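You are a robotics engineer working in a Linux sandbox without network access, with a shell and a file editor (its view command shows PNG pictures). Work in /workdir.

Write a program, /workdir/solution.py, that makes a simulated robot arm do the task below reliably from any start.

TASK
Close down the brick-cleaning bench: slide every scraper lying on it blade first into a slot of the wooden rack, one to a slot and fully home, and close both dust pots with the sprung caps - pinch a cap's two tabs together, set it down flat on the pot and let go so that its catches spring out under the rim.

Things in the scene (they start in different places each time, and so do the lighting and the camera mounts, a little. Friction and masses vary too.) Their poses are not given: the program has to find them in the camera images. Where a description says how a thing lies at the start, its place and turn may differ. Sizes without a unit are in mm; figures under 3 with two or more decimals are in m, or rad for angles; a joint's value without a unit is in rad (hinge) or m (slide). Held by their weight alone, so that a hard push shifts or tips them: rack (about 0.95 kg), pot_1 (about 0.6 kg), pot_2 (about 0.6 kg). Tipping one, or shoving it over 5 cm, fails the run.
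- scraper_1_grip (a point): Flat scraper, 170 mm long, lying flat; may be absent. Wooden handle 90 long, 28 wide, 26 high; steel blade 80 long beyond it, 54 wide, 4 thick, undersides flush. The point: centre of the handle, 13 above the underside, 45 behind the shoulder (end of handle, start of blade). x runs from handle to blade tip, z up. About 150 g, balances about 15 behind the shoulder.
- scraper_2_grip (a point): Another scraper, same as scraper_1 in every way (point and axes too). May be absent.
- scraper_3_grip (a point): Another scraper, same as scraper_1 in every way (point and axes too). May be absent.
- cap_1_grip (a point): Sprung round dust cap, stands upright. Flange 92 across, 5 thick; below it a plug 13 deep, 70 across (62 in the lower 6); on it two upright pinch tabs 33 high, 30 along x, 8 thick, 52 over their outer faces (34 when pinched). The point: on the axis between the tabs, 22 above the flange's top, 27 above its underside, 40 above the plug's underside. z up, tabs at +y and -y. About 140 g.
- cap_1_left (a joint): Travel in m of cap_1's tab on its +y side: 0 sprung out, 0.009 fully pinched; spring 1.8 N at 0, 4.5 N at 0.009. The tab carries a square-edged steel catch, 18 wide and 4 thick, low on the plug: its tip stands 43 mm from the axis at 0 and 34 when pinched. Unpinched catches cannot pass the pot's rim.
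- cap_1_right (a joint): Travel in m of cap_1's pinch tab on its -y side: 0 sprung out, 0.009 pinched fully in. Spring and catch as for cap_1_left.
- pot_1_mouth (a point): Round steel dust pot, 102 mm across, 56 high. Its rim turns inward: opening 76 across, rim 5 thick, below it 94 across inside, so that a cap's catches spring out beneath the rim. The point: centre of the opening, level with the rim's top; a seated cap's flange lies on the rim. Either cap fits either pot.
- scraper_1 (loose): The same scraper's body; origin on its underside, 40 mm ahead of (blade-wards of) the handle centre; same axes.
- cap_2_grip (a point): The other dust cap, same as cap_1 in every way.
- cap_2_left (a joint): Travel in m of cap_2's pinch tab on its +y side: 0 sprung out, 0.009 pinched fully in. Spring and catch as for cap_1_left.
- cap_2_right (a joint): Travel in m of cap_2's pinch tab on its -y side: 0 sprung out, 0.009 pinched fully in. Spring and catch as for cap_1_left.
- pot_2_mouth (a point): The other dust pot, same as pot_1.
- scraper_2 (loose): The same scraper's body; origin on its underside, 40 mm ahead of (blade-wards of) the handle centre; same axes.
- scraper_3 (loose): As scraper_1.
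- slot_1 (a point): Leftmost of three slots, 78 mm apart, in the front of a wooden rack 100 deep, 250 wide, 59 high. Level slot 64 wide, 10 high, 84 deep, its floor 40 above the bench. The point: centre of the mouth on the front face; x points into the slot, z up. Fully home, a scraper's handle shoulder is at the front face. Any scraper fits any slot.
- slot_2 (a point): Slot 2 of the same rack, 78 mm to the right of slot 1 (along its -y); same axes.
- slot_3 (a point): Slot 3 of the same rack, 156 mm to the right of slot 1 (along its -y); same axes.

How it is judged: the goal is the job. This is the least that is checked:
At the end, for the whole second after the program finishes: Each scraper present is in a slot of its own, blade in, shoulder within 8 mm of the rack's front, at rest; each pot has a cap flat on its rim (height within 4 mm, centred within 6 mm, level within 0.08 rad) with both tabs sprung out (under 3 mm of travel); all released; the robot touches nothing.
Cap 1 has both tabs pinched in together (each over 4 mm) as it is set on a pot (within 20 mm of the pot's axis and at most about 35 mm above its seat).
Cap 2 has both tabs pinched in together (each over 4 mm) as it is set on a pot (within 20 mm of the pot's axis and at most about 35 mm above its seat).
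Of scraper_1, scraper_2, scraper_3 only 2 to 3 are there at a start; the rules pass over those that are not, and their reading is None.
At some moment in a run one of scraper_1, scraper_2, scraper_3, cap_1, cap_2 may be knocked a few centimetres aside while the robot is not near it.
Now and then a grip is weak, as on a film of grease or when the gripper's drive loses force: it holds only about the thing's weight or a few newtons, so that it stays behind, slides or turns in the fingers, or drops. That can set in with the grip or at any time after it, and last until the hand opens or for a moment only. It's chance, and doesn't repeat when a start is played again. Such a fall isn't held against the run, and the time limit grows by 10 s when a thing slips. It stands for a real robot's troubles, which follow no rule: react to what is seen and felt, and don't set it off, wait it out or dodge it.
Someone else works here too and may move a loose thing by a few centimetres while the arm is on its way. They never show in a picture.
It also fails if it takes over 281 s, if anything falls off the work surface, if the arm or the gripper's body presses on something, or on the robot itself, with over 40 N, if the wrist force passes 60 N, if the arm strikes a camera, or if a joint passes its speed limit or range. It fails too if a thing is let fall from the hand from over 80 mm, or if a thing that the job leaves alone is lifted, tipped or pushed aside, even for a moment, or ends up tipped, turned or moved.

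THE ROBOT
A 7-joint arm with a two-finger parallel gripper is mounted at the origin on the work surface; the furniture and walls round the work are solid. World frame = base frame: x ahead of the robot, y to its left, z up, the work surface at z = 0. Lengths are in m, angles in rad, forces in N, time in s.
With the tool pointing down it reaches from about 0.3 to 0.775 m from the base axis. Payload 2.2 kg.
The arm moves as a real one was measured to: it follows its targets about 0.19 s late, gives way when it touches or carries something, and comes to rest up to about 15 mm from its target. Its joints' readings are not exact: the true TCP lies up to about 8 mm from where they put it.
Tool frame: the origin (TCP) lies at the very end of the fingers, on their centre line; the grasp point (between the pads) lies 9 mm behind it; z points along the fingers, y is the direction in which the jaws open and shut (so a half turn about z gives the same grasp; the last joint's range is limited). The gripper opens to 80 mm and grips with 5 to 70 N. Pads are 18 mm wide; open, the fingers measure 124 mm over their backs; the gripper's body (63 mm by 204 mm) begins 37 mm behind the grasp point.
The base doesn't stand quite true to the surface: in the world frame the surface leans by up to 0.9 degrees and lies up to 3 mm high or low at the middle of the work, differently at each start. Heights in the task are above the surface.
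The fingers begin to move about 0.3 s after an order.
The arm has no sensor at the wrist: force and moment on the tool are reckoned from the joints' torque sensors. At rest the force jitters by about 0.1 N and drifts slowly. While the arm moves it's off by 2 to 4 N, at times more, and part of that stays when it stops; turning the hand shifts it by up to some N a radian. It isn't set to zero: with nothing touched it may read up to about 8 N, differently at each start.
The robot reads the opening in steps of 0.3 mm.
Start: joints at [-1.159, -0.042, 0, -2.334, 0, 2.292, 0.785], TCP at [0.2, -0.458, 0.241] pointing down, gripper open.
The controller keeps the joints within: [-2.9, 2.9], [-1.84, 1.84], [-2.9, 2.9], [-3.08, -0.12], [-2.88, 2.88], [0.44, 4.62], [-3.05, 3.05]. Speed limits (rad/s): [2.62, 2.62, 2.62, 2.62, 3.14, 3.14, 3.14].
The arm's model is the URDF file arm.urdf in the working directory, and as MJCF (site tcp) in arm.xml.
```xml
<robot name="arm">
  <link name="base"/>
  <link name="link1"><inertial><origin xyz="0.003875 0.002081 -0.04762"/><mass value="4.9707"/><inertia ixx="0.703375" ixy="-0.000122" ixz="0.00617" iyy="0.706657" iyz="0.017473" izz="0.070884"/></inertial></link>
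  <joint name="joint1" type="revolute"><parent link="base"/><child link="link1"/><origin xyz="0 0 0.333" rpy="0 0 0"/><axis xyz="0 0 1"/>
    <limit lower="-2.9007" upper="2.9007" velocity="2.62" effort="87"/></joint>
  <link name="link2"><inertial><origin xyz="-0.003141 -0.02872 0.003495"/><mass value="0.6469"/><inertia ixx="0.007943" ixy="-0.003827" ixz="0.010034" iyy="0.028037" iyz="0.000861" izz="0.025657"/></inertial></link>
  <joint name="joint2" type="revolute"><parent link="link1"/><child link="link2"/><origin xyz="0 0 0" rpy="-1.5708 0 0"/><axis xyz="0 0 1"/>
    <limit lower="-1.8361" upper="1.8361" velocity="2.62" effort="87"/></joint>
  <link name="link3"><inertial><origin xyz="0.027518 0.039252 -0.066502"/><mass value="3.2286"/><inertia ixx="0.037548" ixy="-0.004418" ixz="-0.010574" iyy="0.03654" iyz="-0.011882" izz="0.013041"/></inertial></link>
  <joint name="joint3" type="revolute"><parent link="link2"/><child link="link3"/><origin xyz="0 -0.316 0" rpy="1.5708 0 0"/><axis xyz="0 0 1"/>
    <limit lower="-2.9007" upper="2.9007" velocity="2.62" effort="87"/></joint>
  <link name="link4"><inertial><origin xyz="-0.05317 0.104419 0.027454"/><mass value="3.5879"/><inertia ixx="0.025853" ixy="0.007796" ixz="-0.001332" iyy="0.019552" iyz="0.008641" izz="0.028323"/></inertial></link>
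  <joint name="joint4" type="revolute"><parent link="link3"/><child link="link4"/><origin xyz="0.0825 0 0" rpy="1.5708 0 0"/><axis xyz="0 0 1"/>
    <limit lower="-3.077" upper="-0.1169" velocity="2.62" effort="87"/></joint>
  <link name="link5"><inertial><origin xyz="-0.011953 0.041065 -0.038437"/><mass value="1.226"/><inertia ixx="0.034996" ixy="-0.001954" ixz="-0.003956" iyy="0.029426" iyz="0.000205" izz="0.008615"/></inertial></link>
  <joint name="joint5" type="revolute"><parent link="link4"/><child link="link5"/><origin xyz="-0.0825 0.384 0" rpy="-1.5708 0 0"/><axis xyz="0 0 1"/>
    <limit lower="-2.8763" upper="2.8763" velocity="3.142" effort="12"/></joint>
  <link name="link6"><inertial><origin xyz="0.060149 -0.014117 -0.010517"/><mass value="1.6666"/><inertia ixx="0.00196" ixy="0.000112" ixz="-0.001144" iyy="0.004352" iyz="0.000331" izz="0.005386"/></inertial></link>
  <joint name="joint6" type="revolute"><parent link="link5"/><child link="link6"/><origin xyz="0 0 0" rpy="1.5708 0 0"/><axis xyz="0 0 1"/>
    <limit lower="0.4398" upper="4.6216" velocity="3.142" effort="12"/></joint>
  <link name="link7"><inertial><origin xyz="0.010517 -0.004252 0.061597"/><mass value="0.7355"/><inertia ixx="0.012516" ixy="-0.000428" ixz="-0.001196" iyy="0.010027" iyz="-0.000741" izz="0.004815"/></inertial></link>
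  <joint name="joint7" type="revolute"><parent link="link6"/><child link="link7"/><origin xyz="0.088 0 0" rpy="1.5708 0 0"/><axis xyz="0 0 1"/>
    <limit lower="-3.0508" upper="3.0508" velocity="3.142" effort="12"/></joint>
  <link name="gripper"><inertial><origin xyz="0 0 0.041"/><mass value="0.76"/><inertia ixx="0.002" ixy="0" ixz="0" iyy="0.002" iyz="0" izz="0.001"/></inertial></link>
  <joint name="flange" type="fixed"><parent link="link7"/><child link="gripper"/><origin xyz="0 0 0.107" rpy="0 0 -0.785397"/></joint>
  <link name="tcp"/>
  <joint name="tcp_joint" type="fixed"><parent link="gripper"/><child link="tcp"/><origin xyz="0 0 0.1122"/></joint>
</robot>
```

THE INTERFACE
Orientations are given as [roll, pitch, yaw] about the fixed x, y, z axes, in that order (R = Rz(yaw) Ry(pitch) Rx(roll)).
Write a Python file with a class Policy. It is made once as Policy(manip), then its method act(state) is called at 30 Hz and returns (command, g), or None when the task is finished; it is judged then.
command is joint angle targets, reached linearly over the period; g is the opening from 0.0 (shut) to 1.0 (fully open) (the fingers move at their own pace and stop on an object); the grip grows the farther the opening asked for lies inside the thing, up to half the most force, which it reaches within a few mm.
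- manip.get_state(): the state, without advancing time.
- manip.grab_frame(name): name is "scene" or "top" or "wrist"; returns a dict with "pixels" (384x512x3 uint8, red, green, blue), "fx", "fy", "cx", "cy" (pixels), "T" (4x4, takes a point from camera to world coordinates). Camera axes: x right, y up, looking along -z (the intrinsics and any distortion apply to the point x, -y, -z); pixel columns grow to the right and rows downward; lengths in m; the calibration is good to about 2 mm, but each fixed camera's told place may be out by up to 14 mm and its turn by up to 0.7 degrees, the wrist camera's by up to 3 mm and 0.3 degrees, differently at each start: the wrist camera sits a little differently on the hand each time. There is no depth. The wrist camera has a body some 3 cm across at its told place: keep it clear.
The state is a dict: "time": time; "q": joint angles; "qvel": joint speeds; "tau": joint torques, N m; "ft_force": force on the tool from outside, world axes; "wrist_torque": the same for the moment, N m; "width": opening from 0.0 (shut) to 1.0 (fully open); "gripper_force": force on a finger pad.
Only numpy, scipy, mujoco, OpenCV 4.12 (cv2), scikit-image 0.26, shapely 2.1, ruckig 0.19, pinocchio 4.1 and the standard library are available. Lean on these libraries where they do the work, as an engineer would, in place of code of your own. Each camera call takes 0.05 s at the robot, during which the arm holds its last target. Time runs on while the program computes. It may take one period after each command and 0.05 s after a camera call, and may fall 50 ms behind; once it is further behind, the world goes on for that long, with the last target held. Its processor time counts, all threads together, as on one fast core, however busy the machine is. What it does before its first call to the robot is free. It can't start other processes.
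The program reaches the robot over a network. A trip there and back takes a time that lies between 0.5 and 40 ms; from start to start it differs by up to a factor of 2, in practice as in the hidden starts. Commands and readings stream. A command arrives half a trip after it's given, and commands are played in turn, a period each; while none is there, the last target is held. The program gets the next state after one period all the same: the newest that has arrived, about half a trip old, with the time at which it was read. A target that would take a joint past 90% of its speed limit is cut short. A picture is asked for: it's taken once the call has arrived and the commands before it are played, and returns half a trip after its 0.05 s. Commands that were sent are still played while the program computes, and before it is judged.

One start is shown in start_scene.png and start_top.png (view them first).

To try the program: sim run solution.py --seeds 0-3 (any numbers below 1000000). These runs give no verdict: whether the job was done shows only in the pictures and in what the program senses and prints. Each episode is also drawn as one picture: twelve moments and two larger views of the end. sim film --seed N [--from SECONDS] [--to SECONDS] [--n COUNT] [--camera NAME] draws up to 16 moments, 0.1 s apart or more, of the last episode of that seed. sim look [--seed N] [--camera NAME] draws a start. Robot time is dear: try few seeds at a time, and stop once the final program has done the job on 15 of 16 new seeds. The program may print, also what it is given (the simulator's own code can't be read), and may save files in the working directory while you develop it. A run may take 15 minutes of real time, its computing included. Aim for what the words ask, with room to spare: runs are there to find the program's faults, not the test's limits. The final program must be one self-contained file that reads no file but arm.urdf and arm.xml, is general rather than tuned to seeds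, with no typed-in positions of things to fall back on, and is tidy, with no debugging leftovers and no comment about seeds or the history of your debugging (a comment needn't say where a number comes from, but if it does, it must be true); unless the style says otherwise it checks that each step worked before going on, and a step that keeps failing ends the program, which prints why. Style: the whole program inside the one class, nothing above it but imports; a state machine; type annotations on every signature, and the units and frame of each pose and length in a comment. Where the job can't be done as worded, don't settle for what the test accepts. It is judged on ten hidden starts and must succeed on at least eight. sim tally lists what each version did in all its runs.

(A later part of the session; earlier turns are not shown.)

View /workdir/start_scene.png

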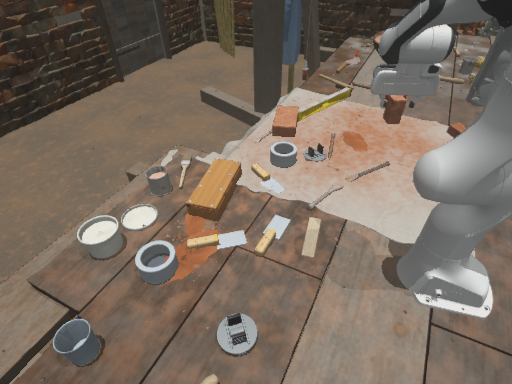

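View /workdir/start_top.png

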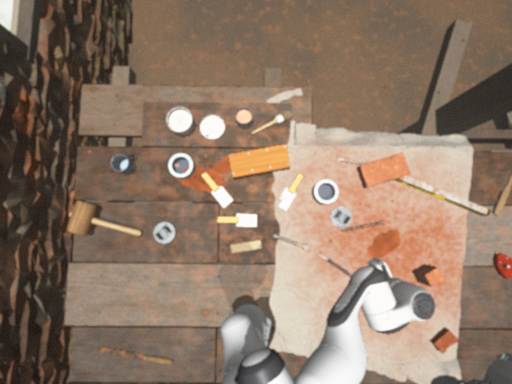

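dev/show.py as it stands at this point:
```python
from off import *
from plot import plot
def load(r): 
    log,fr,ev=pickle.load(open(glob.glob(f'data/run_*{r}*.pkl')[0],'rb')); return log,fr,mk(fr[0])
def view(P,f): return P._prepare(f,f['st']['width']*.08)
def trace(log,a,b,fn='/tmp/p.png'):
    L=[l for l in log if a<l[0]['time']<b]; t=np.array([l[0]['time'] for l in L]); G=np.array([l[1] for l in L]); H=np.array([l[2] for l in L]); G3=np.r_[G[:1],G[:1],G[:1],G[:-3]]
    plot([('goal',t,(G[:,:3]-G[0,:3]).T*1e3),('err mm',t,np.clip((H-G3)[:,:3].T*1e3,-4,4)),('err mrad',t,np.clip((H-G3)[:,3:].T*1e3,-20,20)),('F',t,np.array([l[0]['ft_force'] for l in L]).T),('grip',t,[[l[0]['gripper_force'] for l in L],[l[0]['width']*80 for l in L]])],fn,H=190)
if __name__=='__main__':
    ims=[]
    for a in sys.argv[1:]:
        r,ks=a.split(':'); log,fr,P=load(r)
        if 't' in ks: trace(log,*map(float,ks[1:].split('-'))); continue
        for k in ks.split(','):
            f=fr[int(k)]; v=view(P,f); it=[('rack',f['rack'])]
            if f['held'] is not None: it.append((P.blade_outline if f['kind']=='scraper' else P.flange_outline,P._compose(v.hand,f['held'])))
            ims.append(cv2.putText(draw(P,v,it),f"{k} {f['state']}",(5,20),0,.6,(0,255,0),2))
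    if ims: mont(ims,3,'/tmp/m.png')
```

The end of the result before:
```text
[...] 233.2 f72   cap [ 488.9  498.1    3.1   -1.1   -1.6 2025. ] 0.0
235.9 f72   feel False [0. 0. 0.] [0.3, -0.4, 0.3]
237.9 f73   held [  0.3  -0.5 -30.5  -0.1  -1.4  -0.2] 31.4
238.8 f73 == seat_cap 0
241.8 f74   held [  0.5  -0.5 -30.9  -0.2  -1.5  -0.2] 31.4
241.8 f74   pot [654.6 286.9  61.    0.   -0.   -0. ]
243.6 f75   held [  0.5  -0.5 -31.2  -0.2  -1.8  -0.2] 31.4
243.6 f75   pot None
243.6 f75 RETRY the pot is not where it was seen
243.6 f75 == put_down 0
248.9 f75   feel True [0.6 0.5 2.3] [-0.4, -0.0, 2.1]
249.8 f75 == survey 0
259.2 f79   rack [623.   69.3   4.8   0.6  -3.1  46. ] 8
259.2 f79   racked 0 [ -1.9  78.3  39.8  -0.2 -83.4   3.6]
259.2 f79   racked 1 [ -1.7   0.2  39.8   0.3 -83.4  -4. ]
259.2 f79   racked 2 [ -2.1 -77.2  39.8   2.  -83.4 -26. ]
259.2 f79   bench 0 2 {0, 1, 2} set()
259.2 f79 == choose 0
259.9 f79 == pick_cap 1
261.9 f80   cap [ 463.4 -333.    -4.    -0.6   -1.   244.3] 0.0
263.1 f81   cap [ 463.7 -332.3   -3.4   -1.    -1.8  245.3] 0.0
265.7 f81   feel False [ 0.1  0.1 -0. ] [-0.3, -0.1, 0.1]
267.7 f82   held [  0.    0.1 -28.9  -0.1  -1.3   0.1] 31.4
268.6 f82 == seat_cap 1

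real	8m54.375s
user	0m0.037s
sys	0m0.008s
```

```bash
cd /workdir; sed -i "s/s.fn=f'data\/run_{int(_tm.time()\*1000)%10\*\*8}.pkl'/s.fn=f'data\/run_{int(_tm.time())%10**5}_{int(abs(st[\"ft_force\"][0])*1e7)%1000:03d}.pkl'/" dev/wrap.txt; grep -n "s.fn=" dev/wrap.txt; python dev/show.py 7784:10,11,16,24,27,34,38,39,48 7784:t20-36; sim film --seed 4 --from 2 --to 8 --n 12 --camera wrist
```

View /tmp/m.png

View /tmp/p.png

```text
31:        if not s.log: s.fn=f'data/run_{int(_tm.time())%10**5}_{int(abs(st["ft_force"][0])*1e7)%1000:03d}.pkl'; print(s.fn); s.nd=0
picture: /workdir/pics/part_0_4.png
```

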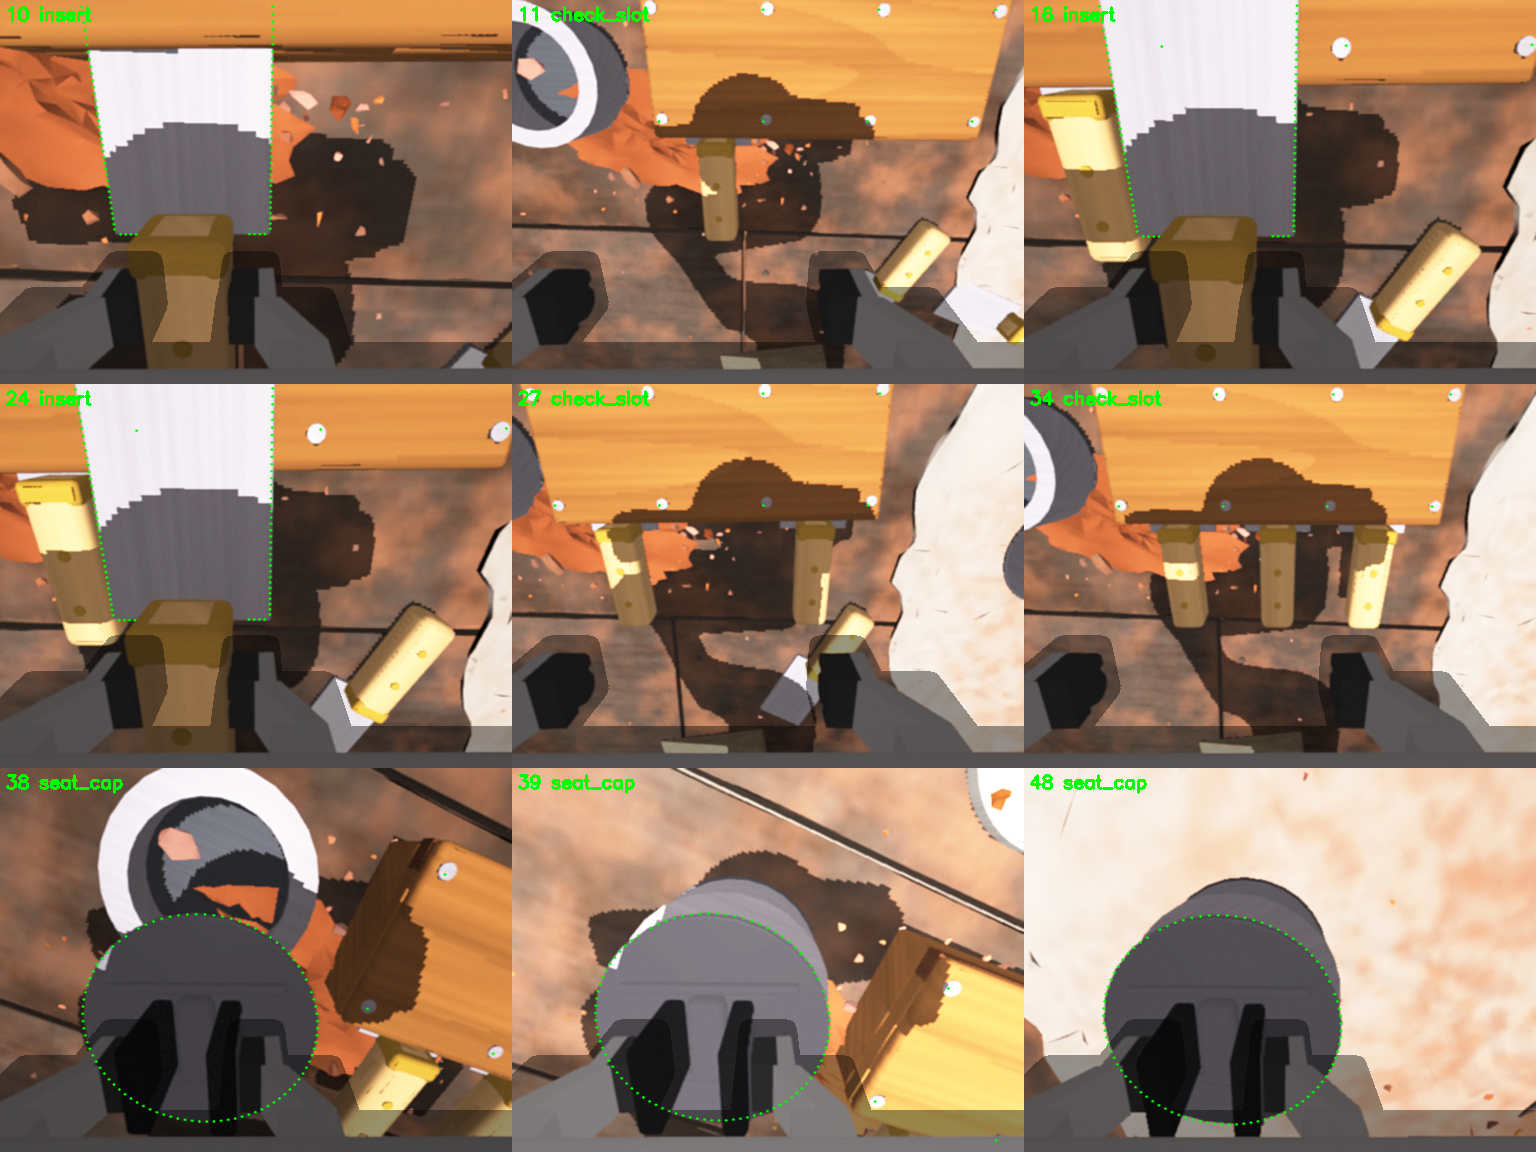

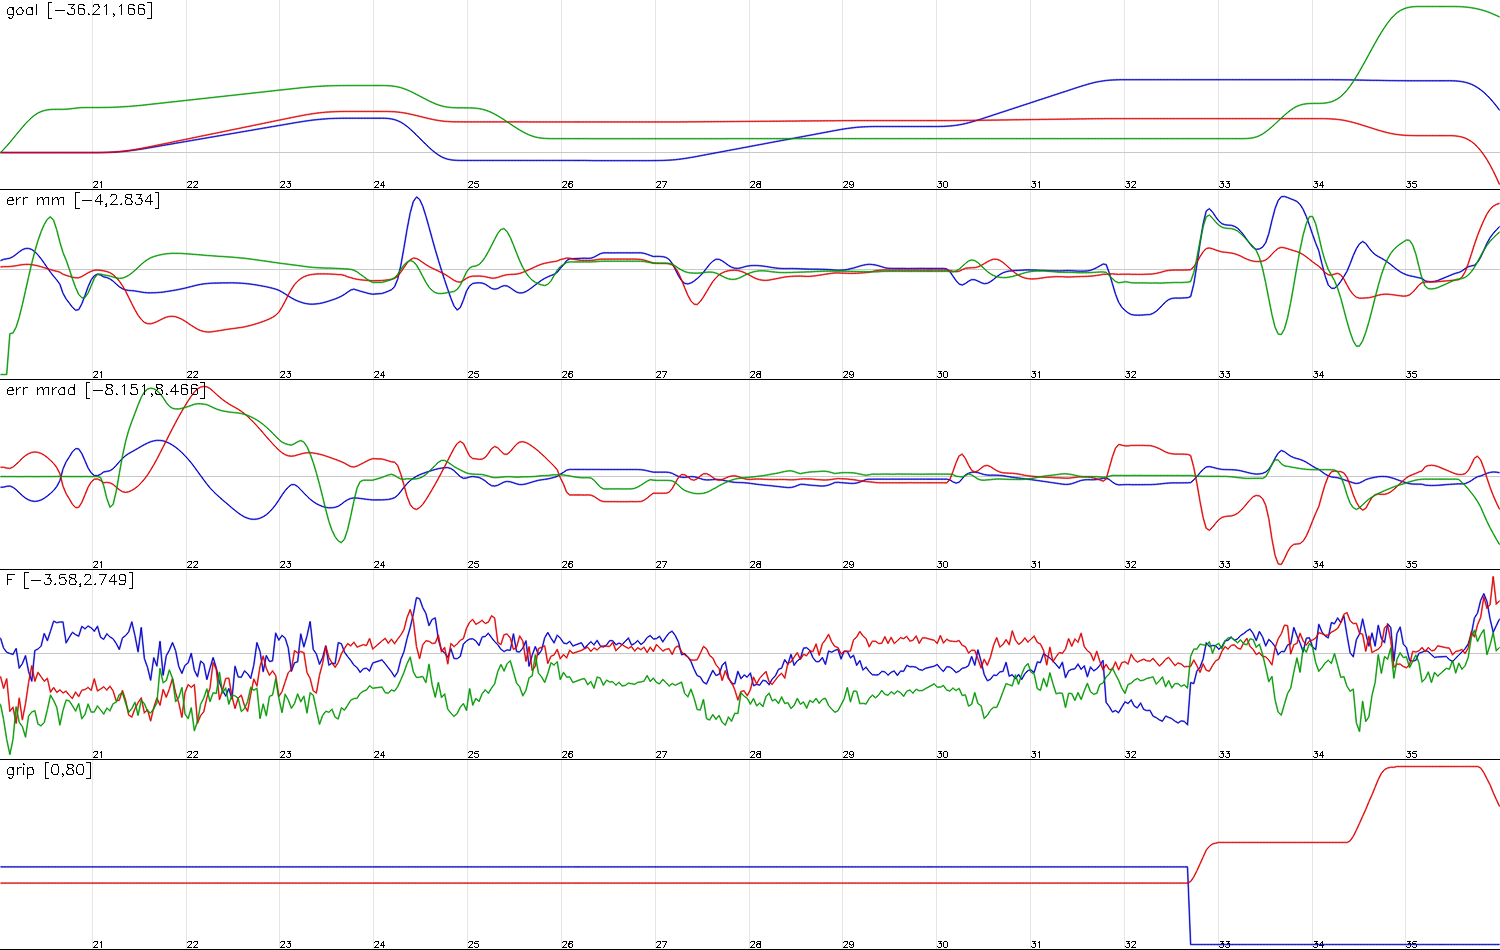

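View /workdir/pics/part_0_4.png

```bash
cd /workdir; cat > dev/ba.py <<'EOF'
from show import *
from scipy.optimize import least_squares
O=[]
for fn in glob.glob('data/old/run*.pkl')+glob.glob('data/run*.pkl')+glob.glob('data/close*'):
    fr=pickle.load(open(fn,'rb'))[1]; P=mk(fr[2] if 'close' in fn else fr[0])
    for i,f in enumerate(fr):
        if 'close' in fn:
            if i not in (6,7,9): continue
            f['rack']=np.array([.6365,.026,0,-.01,0,.188])
        elif f['state']!='check_slot' and not(f['state']=='survey' and f['rack'] is not None): continue
        v=view(P,f); h=P._screw_heads(v)
        if not len(h): continue
        D=np.linalg.norm(P._project(v,P._transform(f['rack'],P.SCREWS))[:,None]-h,axis=2); k=D.min(1)<10
        if k.sum()==8 and v.camera[2,3]<.4: O.append((v,h[D.argmin(1)],f['rack']))
print(len(O))
def S(z): return np.array([[x,y,.06] for x in(.015,.015+z[0]) for y in(-.1175,-z[1],z[1],.1175)])
def res(z): return np.concatenate([(P._project(v,P._transform(g+z[2+6*i:8+6*i],S(z)))-h).ravel() for i,(v,h,g) in enumerate(O)])
r=least_squares(res,np.r_[.074,.039,np.zeros(6*len(O))],x_scale='jac'); print(r.x[:2]*1e3,r.fun.std()); print(r.fun.reshape(-1,8,2).mean(0).T)
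for i,(v,h,g) in enumerate(O):
    p=g+r.x[2+6*i:8+6*i]; out=[]
    for a,b,n in [((0,-.1),(0,.1),(-1,0)),((.1,-.1),(.1,.1),(1,0)),((.01,.125),(.09,.125),(0,1)),((.01,-.125),(.09,-.125),(0,-1))]:
        o=np.c_[np.linspace(a,b,40),np.tile([*n,.059,.059,0,2],(40,1))]; e=P._edges(v,o,p,.005); out.append(np.median((e.shift/e.scale)[e.found])*1e3)
    print(p,np.round(out,1))
EOF
python dev/ba.py
```

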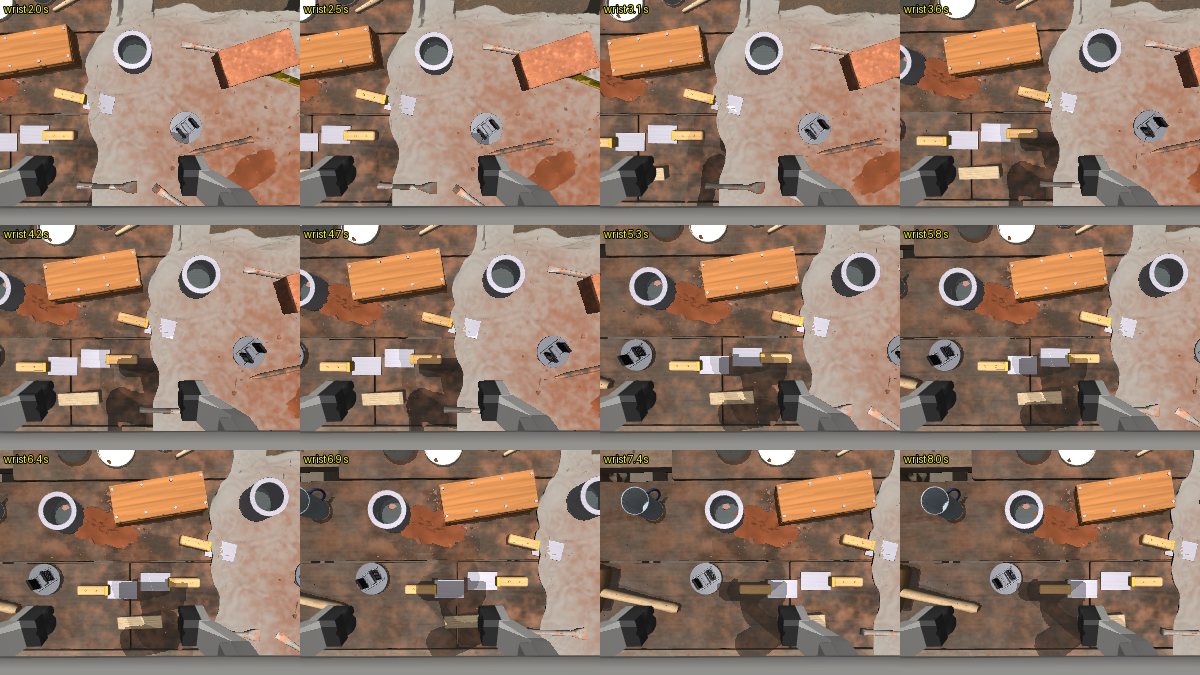

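```text
3
[73.3107 39.1648] 0.04867090287608786
[[-0.0215  0.0332 -0.0263 -0.0161  0.0365 -0.0427  0.0137  0.0198]
 [-0.0333  0.0015  0.0103  0.0003  0.0122  0.      0.0171 -0.01  ]]
[ 0.6352  0.0231  0.0008 -0.0109  0.006   0.1862] [-0.9 -0.3 -1.1 -0.4]
[ 0.6347  0.0246  0.0009 -0.0097  0.0048  0.1882] [-1.  -0.3 -1.  -0.6]
[ 0.635   0.0267  0.001  -0.0115  0.0068  0.189 ] [-0.1 -0.9 -0.9 -0.6]
```

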